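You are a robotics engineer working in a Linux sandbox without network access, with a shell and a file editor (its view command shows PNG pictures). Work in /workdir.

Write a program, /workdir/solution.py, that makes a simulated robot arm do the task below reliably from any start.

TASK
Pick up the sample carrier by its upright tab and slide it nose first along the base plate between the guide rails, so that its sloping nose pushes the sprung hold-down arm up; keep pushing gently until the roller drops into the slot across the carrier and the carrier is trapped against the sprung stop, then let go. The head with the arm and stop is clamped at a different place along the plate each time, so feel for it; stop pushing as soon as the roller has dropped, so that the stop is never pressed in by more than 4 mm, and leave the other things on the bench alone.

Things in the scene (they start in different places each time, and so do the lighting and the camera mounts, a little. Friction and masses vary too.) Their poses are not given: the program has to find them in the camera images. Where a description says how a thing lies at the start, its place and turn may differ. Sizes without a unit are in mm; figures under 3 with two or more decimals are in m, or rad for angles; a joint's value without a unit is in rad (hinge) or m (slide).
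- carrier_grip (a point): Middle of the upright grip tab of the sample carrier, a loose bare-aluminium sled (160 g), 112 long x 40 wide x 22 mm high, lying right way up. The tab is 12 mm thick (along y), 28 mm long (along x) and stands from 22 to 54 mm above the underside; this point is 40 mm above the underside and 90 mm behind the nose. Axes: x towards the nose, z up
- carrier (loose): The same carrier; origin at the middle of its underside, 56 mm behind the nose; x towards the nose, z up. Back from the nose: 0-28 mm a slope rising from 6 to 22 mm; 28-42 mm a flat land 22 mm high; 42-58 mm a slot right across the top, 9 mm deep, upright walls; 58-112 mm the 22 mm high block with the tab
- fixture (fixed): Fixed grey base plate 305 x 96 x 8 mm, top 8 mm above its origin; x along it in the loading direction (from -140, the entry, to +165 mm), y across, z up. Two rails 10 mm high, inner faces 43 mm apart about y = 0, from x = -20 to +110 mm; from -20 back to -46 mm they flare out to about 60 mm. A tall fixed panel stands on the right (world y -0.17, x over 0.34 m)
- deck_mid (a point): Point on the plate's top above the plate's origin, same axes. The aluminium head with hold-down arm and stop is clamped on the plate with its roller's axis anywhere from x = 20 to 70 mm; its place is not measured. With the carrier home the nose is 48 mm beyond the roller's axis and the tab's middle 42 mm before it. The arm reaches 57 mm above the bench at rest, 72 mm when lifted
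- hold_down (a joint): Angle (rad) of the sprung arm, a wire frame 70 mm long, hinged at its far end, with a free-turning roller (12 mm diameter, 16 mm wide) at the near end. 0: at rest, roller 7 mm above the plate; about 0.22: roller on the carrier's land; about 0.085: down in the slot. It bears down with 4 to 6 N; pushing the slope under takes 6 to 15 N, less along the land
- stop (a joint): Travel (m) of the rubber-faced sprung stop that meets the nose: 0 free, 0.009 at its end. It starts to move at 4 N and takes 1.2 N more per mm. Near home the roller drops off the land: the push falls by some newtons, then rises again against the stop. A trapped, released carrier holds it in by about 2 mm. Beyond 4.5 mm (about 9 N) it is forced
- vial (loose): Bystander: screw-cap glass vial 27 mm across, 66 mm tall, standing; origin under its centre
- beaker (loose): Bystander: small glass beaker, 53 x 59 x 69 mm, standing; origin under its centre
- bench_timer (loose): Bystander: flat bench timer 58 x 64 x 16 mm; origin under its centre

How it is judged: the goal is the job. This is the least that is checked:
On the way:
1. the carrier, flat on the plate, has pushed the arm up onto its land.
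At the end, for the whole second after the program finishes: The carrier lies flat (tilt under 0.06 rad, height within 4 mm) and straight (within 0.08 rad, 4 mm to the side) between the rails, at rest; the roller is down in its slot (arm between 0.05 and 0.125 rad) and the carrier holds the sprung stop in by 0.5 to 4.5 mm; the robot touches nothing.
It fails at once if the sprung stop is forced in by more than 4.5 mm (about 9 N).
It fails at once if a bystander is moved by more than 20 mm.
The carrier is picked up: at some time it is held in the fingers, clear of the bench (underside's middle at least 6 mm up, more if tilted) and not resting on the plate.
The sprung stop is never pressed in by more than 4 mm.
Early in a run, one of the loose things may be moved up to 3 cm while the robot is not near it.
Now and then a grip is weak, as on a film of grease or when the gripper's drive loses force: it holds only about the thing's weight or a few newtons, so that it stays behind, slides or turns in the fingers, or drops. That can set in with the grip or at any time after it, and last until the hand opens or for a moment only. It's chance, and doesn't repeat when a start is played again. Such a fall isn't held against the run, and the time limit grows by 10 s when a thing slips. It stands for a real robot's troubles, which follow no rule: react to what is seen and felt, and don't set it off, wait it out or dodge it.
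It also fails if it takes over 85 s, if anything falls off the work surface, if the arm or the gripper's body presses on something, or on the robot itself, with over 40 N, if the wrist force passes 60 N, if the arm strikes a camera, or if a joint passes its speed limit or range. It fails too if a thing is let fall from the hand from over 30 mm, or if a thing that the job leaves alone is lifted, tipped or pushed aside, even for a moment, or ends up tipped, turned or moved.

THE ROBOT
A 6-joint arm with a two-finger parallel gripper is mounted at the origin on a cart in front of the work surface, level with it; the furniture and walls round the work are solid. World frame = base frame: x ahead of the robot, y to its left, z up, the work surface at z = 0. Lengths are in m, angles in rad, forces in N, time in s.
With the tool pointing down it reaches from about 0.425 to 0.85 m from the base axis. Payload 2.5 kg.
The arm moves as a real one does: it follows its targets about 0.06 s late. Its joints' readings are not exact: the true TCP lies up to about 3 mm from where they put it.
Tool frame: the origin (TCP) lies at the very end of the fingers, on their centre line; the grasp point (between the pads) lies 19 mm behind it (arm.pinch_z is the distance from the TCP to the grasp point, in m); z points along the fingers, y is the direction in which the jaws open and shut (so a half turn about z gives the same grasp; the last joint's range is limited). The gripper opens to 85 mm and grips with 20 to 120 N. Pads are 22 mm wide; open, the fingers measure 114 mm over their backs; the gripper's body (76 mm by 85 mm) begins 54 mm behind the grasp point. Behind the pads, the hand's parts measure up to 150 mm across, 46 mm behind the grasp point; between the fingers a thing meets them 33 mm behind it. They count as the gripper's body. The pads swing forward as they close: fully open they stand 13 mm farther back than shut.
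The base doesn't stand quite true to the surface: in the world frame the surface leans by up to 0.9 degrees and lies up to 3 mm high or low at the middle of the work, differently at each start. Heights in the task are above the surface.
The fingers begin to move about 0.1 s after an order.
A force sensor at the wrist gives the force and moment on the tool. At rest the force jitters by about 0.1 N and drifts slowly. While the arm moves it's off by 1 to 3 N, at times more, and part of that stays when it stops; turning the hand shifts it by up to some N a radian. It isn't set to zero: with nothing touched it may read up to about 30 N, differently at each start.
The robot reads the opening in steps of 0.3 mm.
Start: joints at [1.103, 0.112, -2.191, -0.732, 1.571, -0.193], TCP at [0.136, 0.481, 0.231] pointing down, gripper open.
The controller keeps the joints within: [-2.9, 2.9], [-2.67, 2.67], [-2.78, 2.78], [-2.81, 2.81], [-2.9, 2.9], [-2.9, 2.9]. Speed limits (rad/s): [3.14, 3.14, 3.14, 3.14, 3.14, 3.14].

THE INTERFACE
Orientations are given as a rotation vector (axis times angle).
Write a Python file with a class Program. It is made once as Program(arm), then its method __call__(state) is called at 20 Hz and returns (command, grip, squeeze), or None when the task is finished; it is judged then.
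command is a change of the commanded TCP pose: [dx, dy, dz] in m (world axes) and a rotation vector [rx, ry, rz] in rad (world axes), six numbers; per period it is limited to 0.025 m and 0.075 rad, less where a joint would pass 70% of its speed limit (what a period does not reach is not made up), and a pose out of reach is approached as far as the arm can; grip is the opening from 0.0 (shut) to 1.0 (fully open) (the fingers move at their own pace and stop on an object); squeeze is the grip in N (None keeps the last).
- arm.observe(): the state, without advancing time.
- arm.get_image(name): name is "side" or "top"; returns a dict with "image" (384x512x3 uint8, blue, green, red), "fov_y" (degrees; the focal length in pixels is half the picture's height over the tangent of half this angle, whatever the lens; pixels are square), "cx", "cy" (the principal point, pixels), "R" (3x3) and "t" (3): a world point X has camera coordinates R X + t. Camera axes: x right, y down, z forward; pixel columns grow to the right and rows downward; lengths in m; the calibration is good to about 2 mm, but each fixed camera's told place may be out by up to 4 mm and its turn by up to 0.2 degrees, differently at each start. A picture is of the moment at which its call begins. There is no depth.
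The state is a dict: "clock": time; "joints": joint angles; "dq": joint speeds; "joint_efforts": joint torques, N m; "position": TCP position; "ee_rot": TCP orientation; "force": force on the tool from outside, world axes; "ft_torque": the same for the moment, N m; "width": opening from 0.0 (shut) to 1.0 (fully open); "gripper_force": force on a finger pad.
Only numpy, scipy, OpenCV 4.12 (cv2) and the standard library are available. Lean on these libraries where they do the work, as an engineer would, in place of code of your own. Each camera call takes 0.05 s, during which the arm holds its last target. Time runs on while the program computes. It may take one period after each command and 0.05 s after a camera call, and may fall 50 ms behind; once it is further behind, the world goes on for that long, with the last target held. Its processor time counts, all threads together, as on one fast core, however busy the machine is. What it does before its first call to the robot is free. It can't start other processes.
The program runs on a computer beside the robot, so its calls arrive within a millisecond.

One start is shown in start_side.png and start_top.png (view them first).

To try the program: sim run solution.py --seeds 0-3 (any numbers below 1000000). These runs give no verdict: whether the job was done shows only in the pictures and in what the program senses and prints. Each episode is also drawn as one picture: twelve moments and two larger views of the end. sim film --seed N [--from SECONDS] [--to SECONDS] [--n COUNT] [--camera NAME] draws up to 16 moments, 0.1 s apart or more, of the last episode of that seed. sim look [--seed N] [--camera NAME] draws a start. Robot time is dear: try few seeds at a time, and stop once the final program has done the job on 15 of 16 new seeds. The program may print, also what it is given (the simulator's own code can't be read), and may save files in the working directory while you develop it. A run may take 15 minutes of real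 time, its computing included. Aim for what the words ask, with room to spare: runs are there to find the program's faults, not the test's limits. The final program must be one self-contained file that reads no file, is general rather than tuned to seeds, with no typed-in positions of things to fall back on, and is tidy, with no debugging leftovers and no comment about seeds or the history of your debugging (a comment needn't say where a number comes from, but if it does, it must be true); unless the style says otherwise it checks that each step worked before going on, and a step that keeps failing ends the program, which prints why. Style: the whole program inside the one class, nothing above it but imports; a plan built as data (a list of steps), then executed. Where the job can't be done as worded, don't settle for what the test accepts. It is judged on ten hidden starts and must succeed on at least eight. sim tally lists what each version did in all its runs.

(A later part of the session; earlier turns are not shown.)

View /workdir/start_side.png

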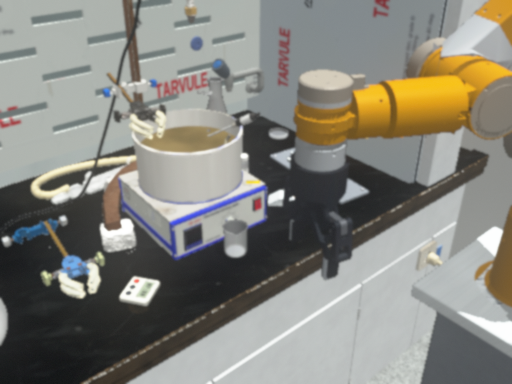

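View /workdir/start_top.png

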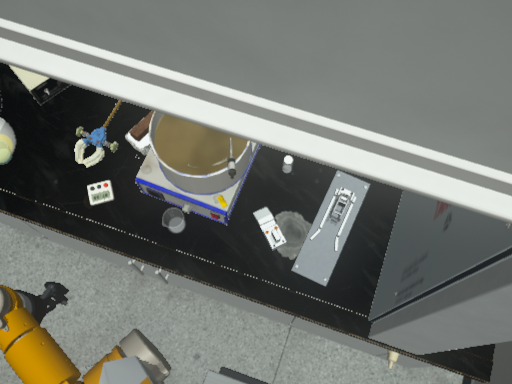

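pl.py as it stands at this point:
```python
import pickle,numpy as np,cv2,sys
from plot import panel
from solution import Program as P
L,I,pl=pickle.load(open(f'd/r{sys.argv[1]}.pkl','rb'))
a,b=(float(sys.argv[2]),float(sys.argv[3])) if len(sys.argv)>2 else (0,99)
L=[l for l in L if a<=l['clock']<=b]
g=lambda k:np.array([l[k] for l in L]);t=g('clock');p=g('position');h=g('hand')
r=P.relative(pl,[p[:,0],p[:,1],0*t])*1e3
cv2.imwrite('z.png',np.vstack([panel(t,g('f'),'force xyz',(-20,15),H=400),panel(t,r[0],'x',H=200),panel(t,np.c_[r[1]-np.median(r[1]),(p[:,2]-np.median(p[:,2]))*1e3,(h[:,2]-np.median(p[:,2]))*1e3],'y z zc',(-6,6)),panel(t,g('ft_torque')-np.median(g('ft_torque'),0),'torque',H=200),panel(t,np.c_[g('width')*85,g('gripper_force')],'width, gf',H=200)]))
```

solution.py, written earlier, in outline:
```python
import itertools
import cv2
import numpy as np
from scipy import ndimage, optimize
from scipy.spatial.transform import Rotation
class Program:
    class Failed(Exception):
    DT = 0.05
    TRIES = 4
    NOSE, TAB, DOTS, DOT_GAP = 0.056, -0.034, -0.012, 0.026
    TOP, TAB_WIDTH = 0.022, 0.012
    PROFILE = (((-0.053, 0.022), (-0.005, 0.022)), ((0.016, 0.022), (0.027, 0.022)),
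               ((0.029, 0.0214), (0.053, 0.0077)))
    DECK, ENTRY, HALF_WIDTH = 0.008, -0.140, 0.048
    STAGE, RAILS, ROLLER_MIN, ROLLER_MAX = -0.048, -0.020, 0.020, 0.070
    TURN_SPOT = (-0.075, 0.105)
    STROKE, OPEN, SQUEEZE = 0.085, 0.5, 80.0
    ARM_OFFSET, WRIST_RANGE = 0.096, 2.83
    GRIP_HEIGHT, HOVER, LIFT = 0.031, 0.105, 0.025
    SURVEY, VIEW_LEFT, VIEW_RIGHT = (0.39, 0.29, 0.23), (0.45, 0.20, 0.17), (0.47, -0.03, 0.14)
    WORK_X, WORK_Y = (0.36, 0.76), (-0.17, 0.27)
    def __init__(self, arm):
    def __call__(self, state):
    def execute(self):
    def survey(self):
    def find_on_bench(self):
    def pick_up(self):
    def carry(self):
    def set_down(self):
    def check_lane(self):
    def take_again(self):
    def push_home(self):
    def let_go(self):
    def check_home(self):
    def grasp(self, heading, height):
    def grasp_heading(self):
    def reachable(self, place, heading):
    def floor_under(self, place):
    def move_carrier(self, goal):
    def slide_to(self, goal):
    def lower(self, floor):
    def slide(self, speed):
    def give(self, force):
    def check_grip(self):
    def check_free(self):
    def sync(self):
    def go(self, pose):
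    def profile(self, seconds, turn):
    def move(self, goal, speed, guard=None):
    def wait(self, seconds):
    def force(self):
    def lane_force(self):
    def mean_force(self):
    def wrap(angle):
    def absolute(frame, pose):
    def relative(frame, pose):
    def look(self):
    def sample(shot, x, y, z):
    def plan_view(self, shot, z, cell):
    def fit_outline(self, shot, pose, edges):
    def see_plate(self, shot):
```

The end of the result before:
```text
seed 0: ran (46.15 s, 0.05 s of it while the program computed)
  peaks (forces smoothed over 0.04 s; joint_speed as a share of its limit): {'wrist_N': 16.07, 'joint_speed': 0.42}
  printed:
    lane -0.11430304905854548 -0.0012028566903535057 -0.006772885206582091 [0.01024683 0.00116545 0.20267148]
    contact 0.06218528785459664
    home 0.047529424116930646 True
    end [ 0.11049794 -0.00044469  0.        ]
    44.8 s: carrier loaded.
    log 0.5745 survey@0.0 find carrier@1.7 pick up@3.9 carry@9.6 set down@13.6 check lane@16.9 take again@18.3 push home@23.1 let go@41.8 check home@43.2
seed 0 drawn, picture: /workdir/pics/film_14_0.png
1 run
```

```bash
cd /workdir; python3 pl.py 0.5745 21 44
```

View /workdir/z.png

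View /workdir/pics/film_14_0.png

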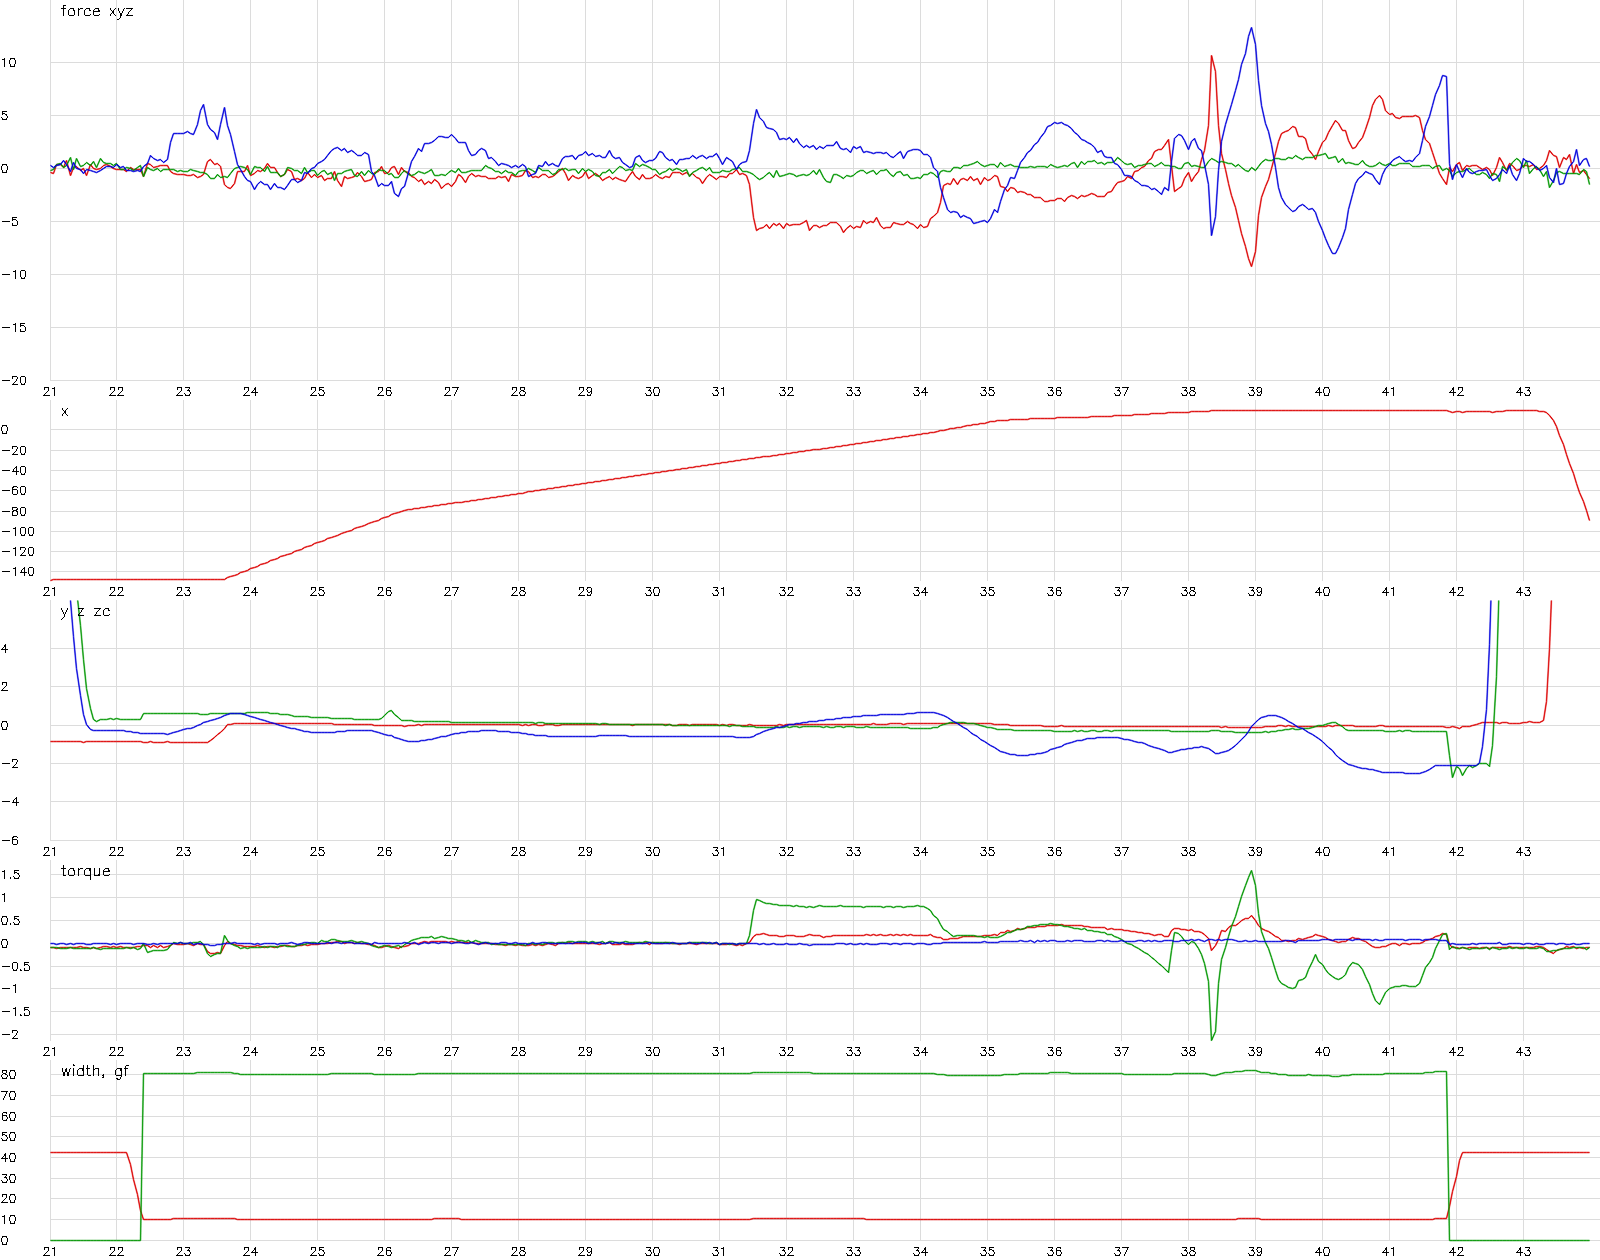

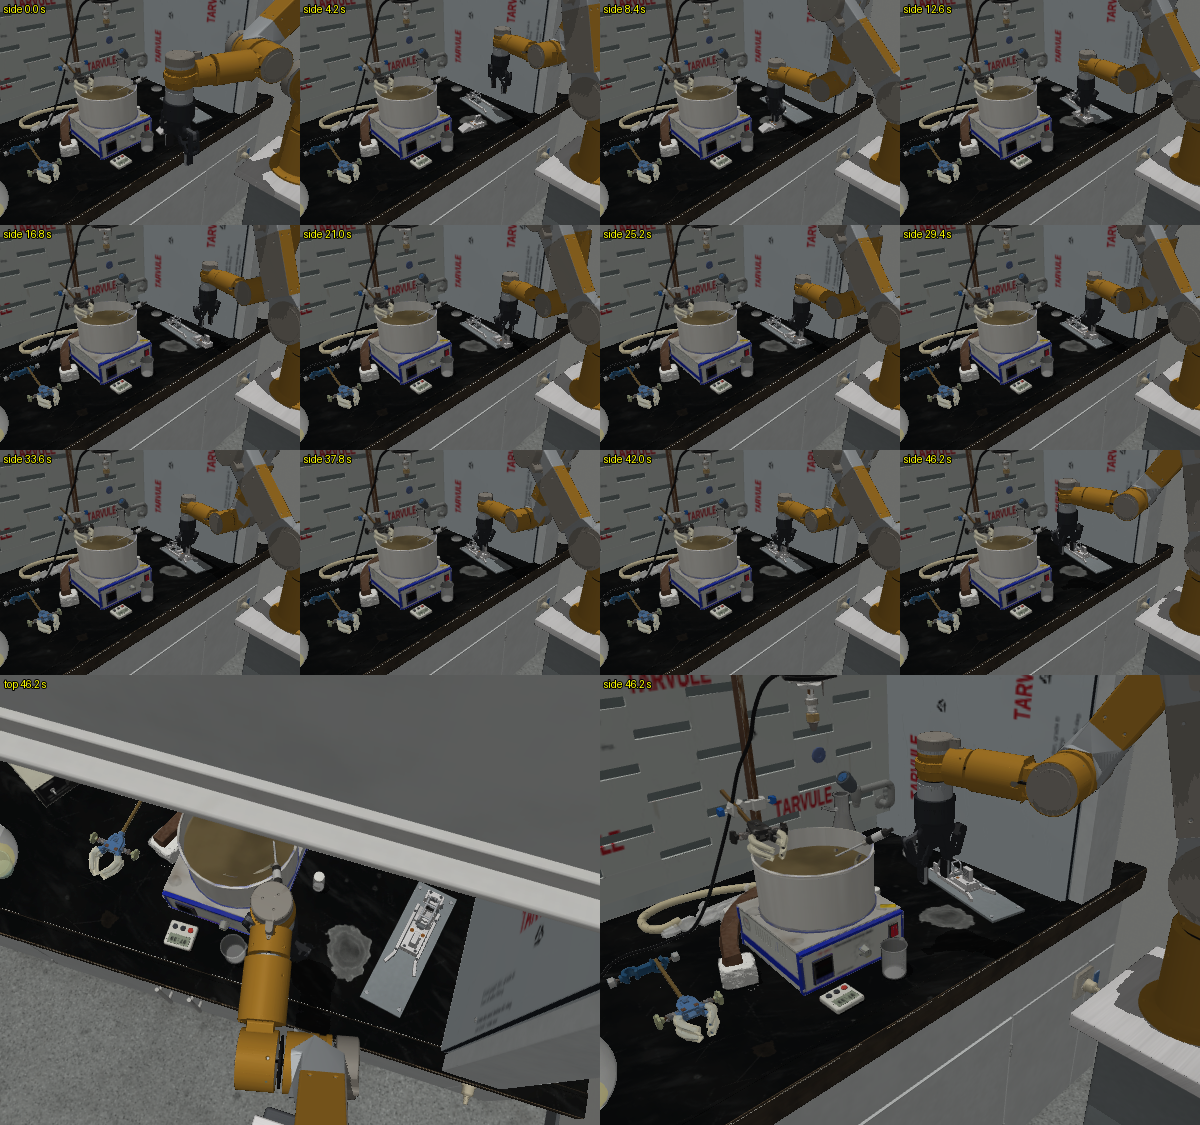

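```bash
cd /workdir; cat > tab.py <<'E'
import pickle,numpy as np,sys
from solution import Program as P
L,I,pl=pickle.load(open(f'd/r{sys.argv[1]}.pkl','rb'))
np.set_printoptions(precision=2,suppress=True,linewidth=200)
for l in L:
    if float(sys.argv[2])<=l['clock']<=float(sys.argv[3]):
        print('%.2f'%l['clock'],'x %.2f xc %.2f z %.2f zc %.2f'%(1e3*P.relative(pl,l['position'])[0],1e3*P.relative(pl,l['hand'])[0],1e3*l['position'][2],1e3*l['hand'][2]),l['f'],'%.1f %.0f'%(l['width']*85,l['gripper_force']))
E
python3 tab.py 0.5745 36.5 42.2; python3 pl.py 0.5745 6 17
```

View /workdir/z.png

```text
36.50 x 12.82 xc 12.55 z 38.96 zc 38.54 [-2.52  0.64  2.49] 10.2 81
36.55 x 12.94 xc 12.70 z 38.96 zc 38.57 [-2.31  0.65  2.32] 10.2 81
36.60 x 13.07 xc 12.85 z 38.97 zc 38.59 [-2.42  0.8   2.04] 10.2 81
36.65 x 13.19 xc 13.00 z 38.95 zc 38.60 [-2.64  0.49  1.53] 10.2 81
36.70 x 13.32 xc 13.15 z 38.95 zc 38.62 [-2.62  0.55  1.71] 10.2 81
36.75 x 13.47 xc 13.30 z 38.96 zc 38.62 [-2.63  0.39  1.12] 10.2 81
36.80 x 13.61 xc 13.45 z 38.97 zc 38.62 [-2.3   0.59  1.05] 10.2 81
36.85 x 13.75 xc 13.60 z 38.95 zc 38.62 [-2.2   0.54  1.02] 10.2 81
36.90 x 13.92 xc 13.75 z 38.96 zc 38.61 [-1.69  0.64  0.52] 10.2 81
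36.95 x 14.08 xc 13.90 z 38.97 zc 38.60 [-1.33  1.05  0.35] 10.2 80
37.00 x 14.24 xc 14.05 z 38.97 zc 38.58 [-1.25  0.78 -0.04] 10.2 80
37.05 x 14.40 xc 14.20 z 38.97 zc 38.54 [-1.13  0.49 -0.66] 10.2 80
37.10 x 14.57 xc 14.35 z 38.96 zc 38.51 [-0.71  0.41 -0.62] 10.2 80
37.15 x 14.77 xc 14.50 z 38.97 zc 38.48 [-0.92  0.47 -0.72] 10.2 80
37.20 x 14.95 xc 14.65 z 38.96 zc 38.43 [-0.32  0.09 -1.15] 10.2 80
37.25 x 15.15 xc 14.80 z 38.97 zc 38.39 [-0.16  0.31 -1.32] 10.2 80
37.30 x 15.33 xc 14.95 z 38.97 zc 38.33 [ 0.11  0.26 -1.58] 10.2 80
37.35 x 15.54 xc 15.10 z 38.97 zc 38.28 [ 0.17  0.43 -1.59] 10.2 80
37.40 x 15.73 xc 15.25 z 38.97 zc 38.23 [ 0.8   0.49 -1.66] 10.2 80
37.45 x 15.95 xc 15.40 z 38.98 zc 38.17 [ 0.97  0.49 -2.01] 10.2 80
37.50 x 16.14 xc 15.55 z 38.97 zc 38.11 [ 1.62  0.16 -1.91] 10.2 80
37.55 x 16.35 xc 15.70 z 38.97 zc 38.05 [ 1.8   0.34 -2.18] 10.2 80
37.60 x 16.56 xc 15.85 z 38.97 zc 37.98 [ 1.8   0.53 -2.41] 10.2 80
37.65 x 16.77 xc 16.00 z 38.96 zc 37.92 [ 2.16  0.32 -1.77] 10.2 80
37.70 x 16.99 xc 16.15 z 38.96 zc 37.86 [ 2.71  0.32 -2.1 ] 10.2 80
37.75 x 17.07 xc 16.30 z 38.95 zc 37.85 [0.25 0.16 0.63] 10.2 80
37.80 x 17.12 xc 16.45 z 38.95 zc 37.89 [-2.14  0.23  2.86] 10.2 81
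37.85 x 17.25 xc 16.60 z 38.95 zc 37.94 [-1.9   0.    3.18] 10.2 81
37.90 x 17.39 xc 16.75 z 38.95 zc 37.98 [-1.73 -0.    3.14] 10.2 81
37.95 x 17.55 xc 16.90 z 38.95 zc 38.01 [-0.91  0.48  2.63] 10.2 81
38.00 x 17.71 xc 17.05 z 38.95 zc 38.03 [-0.39  0.56  1.82] 10.2 81
38.05 x 17.87 xc 17.20 z 38.94 zc 38.06 [-1.19  0.2   2.56] 10.2 81
38.10 x 17.99 xc 17.35 z 38.95 zc 38.10 [-0.73  0.26  2.89] 10.2 81
38.15 x 18.14 xc 17.50 z 38.95 zc 38.11 [-0.24  0.19  1.93] 10.2 81
38.20 x 18.29 xc 17.65 z 38.94 zc 38.13 [0.82 0.08 1.69] 10.2 81
38.25 x 18.48 xc 17.80 z 38.94 zc 38.12 [1.71 0.06 0.39] 10.2 81
38.30 x 18.72 xc 17.95 z 38.96 zc 38.07 [ 4.1   0.71 -1.52] 10.2 80
38.35 x 19.13 xc 18.10 z 38.99 zc 37.92 [10.69  0.92 -6.32] 10.2 79
38.40 x 19.44 xc 18.25 z 38.97 zc 37.81 [ 9.14  0.73 -4.53] 10.2 80
38.45 x 19.51 xc 18.40 z 38.96 zc 37.78 [ 4.07  0.58 -0.2 ] 10.2 80
38.50 x 19.57 xc 18.55 z 38.93 zc 37.82 [1.38 0.68 2.54] 10.2 81
38.55 x 19.59 xc 18.70 z 38.94 zc 37.88 [-0.12  0.6   4.14] 10.2 81
38.60 x 19.60 xc 18.85 z 38.92 zc 37.96 [-1.46  0.52  5.08] 10.2 81
38.65 x 19.62 xc 19.00 z 38.91 zc 38.06 [-2.53  0.52  6.08] 10.2 81
38.70 x 19.64 xc 19.15 z 38.90 zc 38.19 [-3.69  0.21  7.34] 10.2 81
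38.75 x 19.65 xc 19.30 z 38.90 zc 38.34 [-4.89  0.34  8.38] 10.4 82
38.80 x 19.68 xc 19.45 z 38.90 zc 38.51 [-6.16  0.09  9.86] 10.4 82
38.85 x 19.70 xc 19.60 z 38.89 zc 38.71 [-7.38 -0.17 10.84] 10.4 82
38.90 x 19.71 xc 19.60 z 38.88 zc 38.94 [-8.46 -0.23 12.49] 10.4 82
38.95 x 19.74 xc 19.60 z 38.88 zc 39.19 [-9.26  0.08 13.35] 10.4 82
39.00 x 19.73 xc 19.60 z 38.88 zc 39.40 [-7.82 -0.17 11.72] 10.4 82
39.05 x 19.70 xc 19.60 z 38.88 zc 39.55 [-4.44  0.23  8.37] 10.4 82
39.10 x 19.69 xc 19.60 z 38.90 zc 39.65 [-2.74  0.59  6.  ] 10.2 81
39.15 x 19.66 xc 19.60 z 38.91 zc 39.71 [-1.71  0.85  4.29] 10.2 81
39.20 x 19.64 xc 19.60 z 38.91 zc 39.76 [-1.04  0.72  3.47] 10.2 81
39.25 x 19.62 xc 19.60 z 38.92 zc 39.79 [-0.03  0.78  2.23] 10.2 81
39.30 x 19.58 xc 19.60 z 38.94 zc 39.77 [1.39 0.92 0.11] 10.2 80
39.35 x 19.55 xc 19.60 z 38.96 zc 39.72 [ 2.56  0.94 -1.76] 10.2 80
39.40 x 19.53 xc 19.60 z 38.99 zc 39.64 [ 3.34  0.85 -2.75] 10.2 80
39.45 x 19.54 xc 19.60 z 39.03 zc 39.55 [ 3.46  0.84 -3.39] 10.2 80
39.50 x 19.54 xc 19.60 z 39.05 zc 39.46 [ 3.62  1.01 -3.69] 10.2 80
39.55 x 19.55 xc 19.60 z 39.07 zc 39.36 [ 3.95  0.99 -4.09] 10.2 80
39.60 x 19.54 xc 19.60 z 39.06 zc 39.26 [ 3.88  1.24 -3.94] 10.2 80
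39.65 x 19.55 xc 19.50 z 39.06 zc 39.17 [ 3.    1.05 -3.62] 10.2 80
39.70 x 19.55 xc 19.40 z 39.08 zc 39.08 [ 3.04  0.89 -3.4 ] 10.2 80
39.75 x 19.55 xc 19.30 z 39.07 zc 38.99 [ 2.86  1.07 -3.6 ] 10.2 80
39.80 x 19.58 xc 19.20 z 39.11 zc 38.89 [ 1.85  1.08 -3.87] 10.2 80
39.85 x 19.61 xc 19.10 z 39.16 zc 38.79 [ 1.36  1.   -3.79] 10.2 80
39.90 x 19.64 xc 19.00 z 39.19 zc 38.69 [ 0.9   1.21 -4.16] 10.2 80
39.95 x 19.65 xc 18.90 z 39.23 zc 38.57 [ 1.6   1.25 -4.98] 10.2 80
40.00 x 19.65 xc 18.80 z 39.27 zc 38.43 [ 2.42  1.35 -5.82] 10.2 80
40.05 x 19.65 xc 18.70 z 39.32 zc 38.28 [ 2.78  1.38 -6.59] 10.2 80
40.10 x 19.65 xc 18.60 z 39.36 zc 38.12 [ 3.42  0.92 -7.26] 10.2 79
40.15 x 19.65 xc 18.50 z 39.40 zc 37.94 [ 4.06  1.05 -8.05] 10.2 79
40.20 x 19.65 xc 18.40 z 39.42 zc 37.76 [ 4.56  1.16 -8.01] 10.2 79
40.25 x 19.61 xc 18.30 z 39.28 zc 37.59 [ 4.3   0.61 -7.43] 10.2 79
40.30 x 19.60 xc 18.20 z 39.17 zc 37.44 [ 3.62  0.92 -6.54] 10.2 79
40.35 x 19.56 xc 18.10 z 39.04 zc 37.30 [ 3.61  0.51 -5.64] 10.2 79
40.40 x 19.57 xc 18.00 z 39.00 zc 37.21 [ 2.69  0.6  -3.84] 10.2 80
40.45 x 19.57 xc 17.90 z 38.99 zc 37.14 [ 1.86  0.52 -2.44] 10.2 80
40.50 x 19.58 xc 17.80 z 38.98 zc 37.09 [ 1.95  0.43 -1.42] 10.2 80
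40.55 x 19.58 xc 17.70 z 38.98 zc 37.05 [ 2.49  0.41 -0.96] 10.2 80
40.60 x 19.57 xc 17.60 z 38.97 zc 37.02 [ 2.92  0.78 -0.62] 10.2 80
40.65 x 19.57 xc 17.50 z 38.97 zc 36.99 [ 3.72  0.4  -0.29] 10.2 80
40.70 x 19.57 xc 17.40 z 38.97 zc 36.96 [ 4.84  0.23 -0.47] 10.2 80
40.75 x 19.56 xc 17.30 z 38.97 zc 36.93 [ 5.92  0.17 -0.56] 10.2 80
40.80 x 19.55 xc 17.30 z 38.97 zc 36.89 [ 6.57  0.34 -1.08] 10.2 80
40.85 x 19.53 xc 17.30 z 38.96 zc 36.84 [ 6.91  0.59 -1.52] 10.2 80
40.90 x 19.54 xc 17.30 z 38.97 zc 36.81 [ 6.55  0.39 -0.54] 10.2 80
40.95 x 19.54 xc 17.30 z 38.96 zc 36.79 [5.47 0.26 0.03] 10.2 80
41.00 x 19.54 xc 17.30 z 38.95 zc 36.78 [5.12 0.44 0.43] 10.2 80
41.05 x 19.55 xc 17.30 z 38.96 zc 36.77 [5.17 0.32 0.75] 10.2 81
41.10 x 19.55 xc 17.30 z 38.96 zc 36.77 [4.86 0.28 0.93] 10.2 81
41.15 x 19.55 xc 17.30 z 38.96 zc 36.77 [4.78 0.46 1.16] 10.2 81
41.20 x 19.55 xc 17.30 z 38.96 zc 36.77 [4.95 0.51 0.85] 10.2 81
41.25 x 19.56 xc 17.30 z 38.97 zc 36.77 [4.88 0.46 0.7 ] 10.2 81
41.30 x 19.55 xc 17.40 z 38.96 zc 36.76 [4.94 0.46 0.8 ] 10.2 81
41.35 x 19.55 xc 17.50 z 38.96 zc 36.76 [4.97 0.21 0.69] 10.2 81
41.40 x 19.54 xc 17.60 z 38.95 zc 36.76 [5.01 0.17 1.02] 10.2 81
41.45 x 19.55 xc 17.70 z 38.95 zc 36.76 [4.8  0.21 1.45] 10.2 81
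41.50 x 19.55 xc 17.80 z 38.94 zc 36.80 [3.59 0.25 2.62] 10.2 81
41.55 x 19.56 xc 17.90 z 38.94 zc 36.86 [2.75 0.28 3.97] 10.2 81
41.60 x 19.57 xc 18.00 z 38.93 zc 36.93 [2.36 0.3  4.92] 10.2 81
41.65 x 19.58 xc 18.10 z 38.93 zc 37.03 [1.54 0.03 5.98] 10.2 81
41.70 x 19.59 xc 18.20 z 38.92 zc 37.15 [0.69 0.17 7.  ] 10.4 81
41.75 x 19.61 xc 18.20 z 38.92 zc 37.15 [-0.45  0.27  7.83] 10.4 82
41.80 x 19.62 xc 18.20 z 38.91 zc 37.15 [-0.97 -0.14  8.81] 10.4 82
41.85 x 19.62 xc 18.20 z 38.91 zc 37.15 [-1.47  0.01  8.73] 10.4 82
41.90 x 18.57 xc 18.20 z 37.69 zc 37.15 [ 0.14 -0.22  0.44] 16.2 0
41.95 x 17.58 xc 18.20 z 36.54 zc 37.15 [-0.27 -0.71 -1.08] 23.6 0
42.00 x 18.10 xc 18.20 z 37.12 zc 37.15 [ 0.36 -0.38  0.41] 31.0 0
42.05 x 18.05 xc 18.20 z 36.99 zc 37.15 [ 0.56 -0.3  -0.27] 38.3 0
42.10 x 17.66 xc 18.20 z 36.61 zc 37.15 [-0.16 -0.26 -0.85] 42.4 0
42.15 x 18.05 xc 18.20 z 37.01 zc 37.15 [ 0.26 -0.12 -0.03] 42.4 0
42.20 x 18.30 xc 18.20 z 37.15 zc 37.15 [ 0.23  0.03 -0.36] 42.4 0
```

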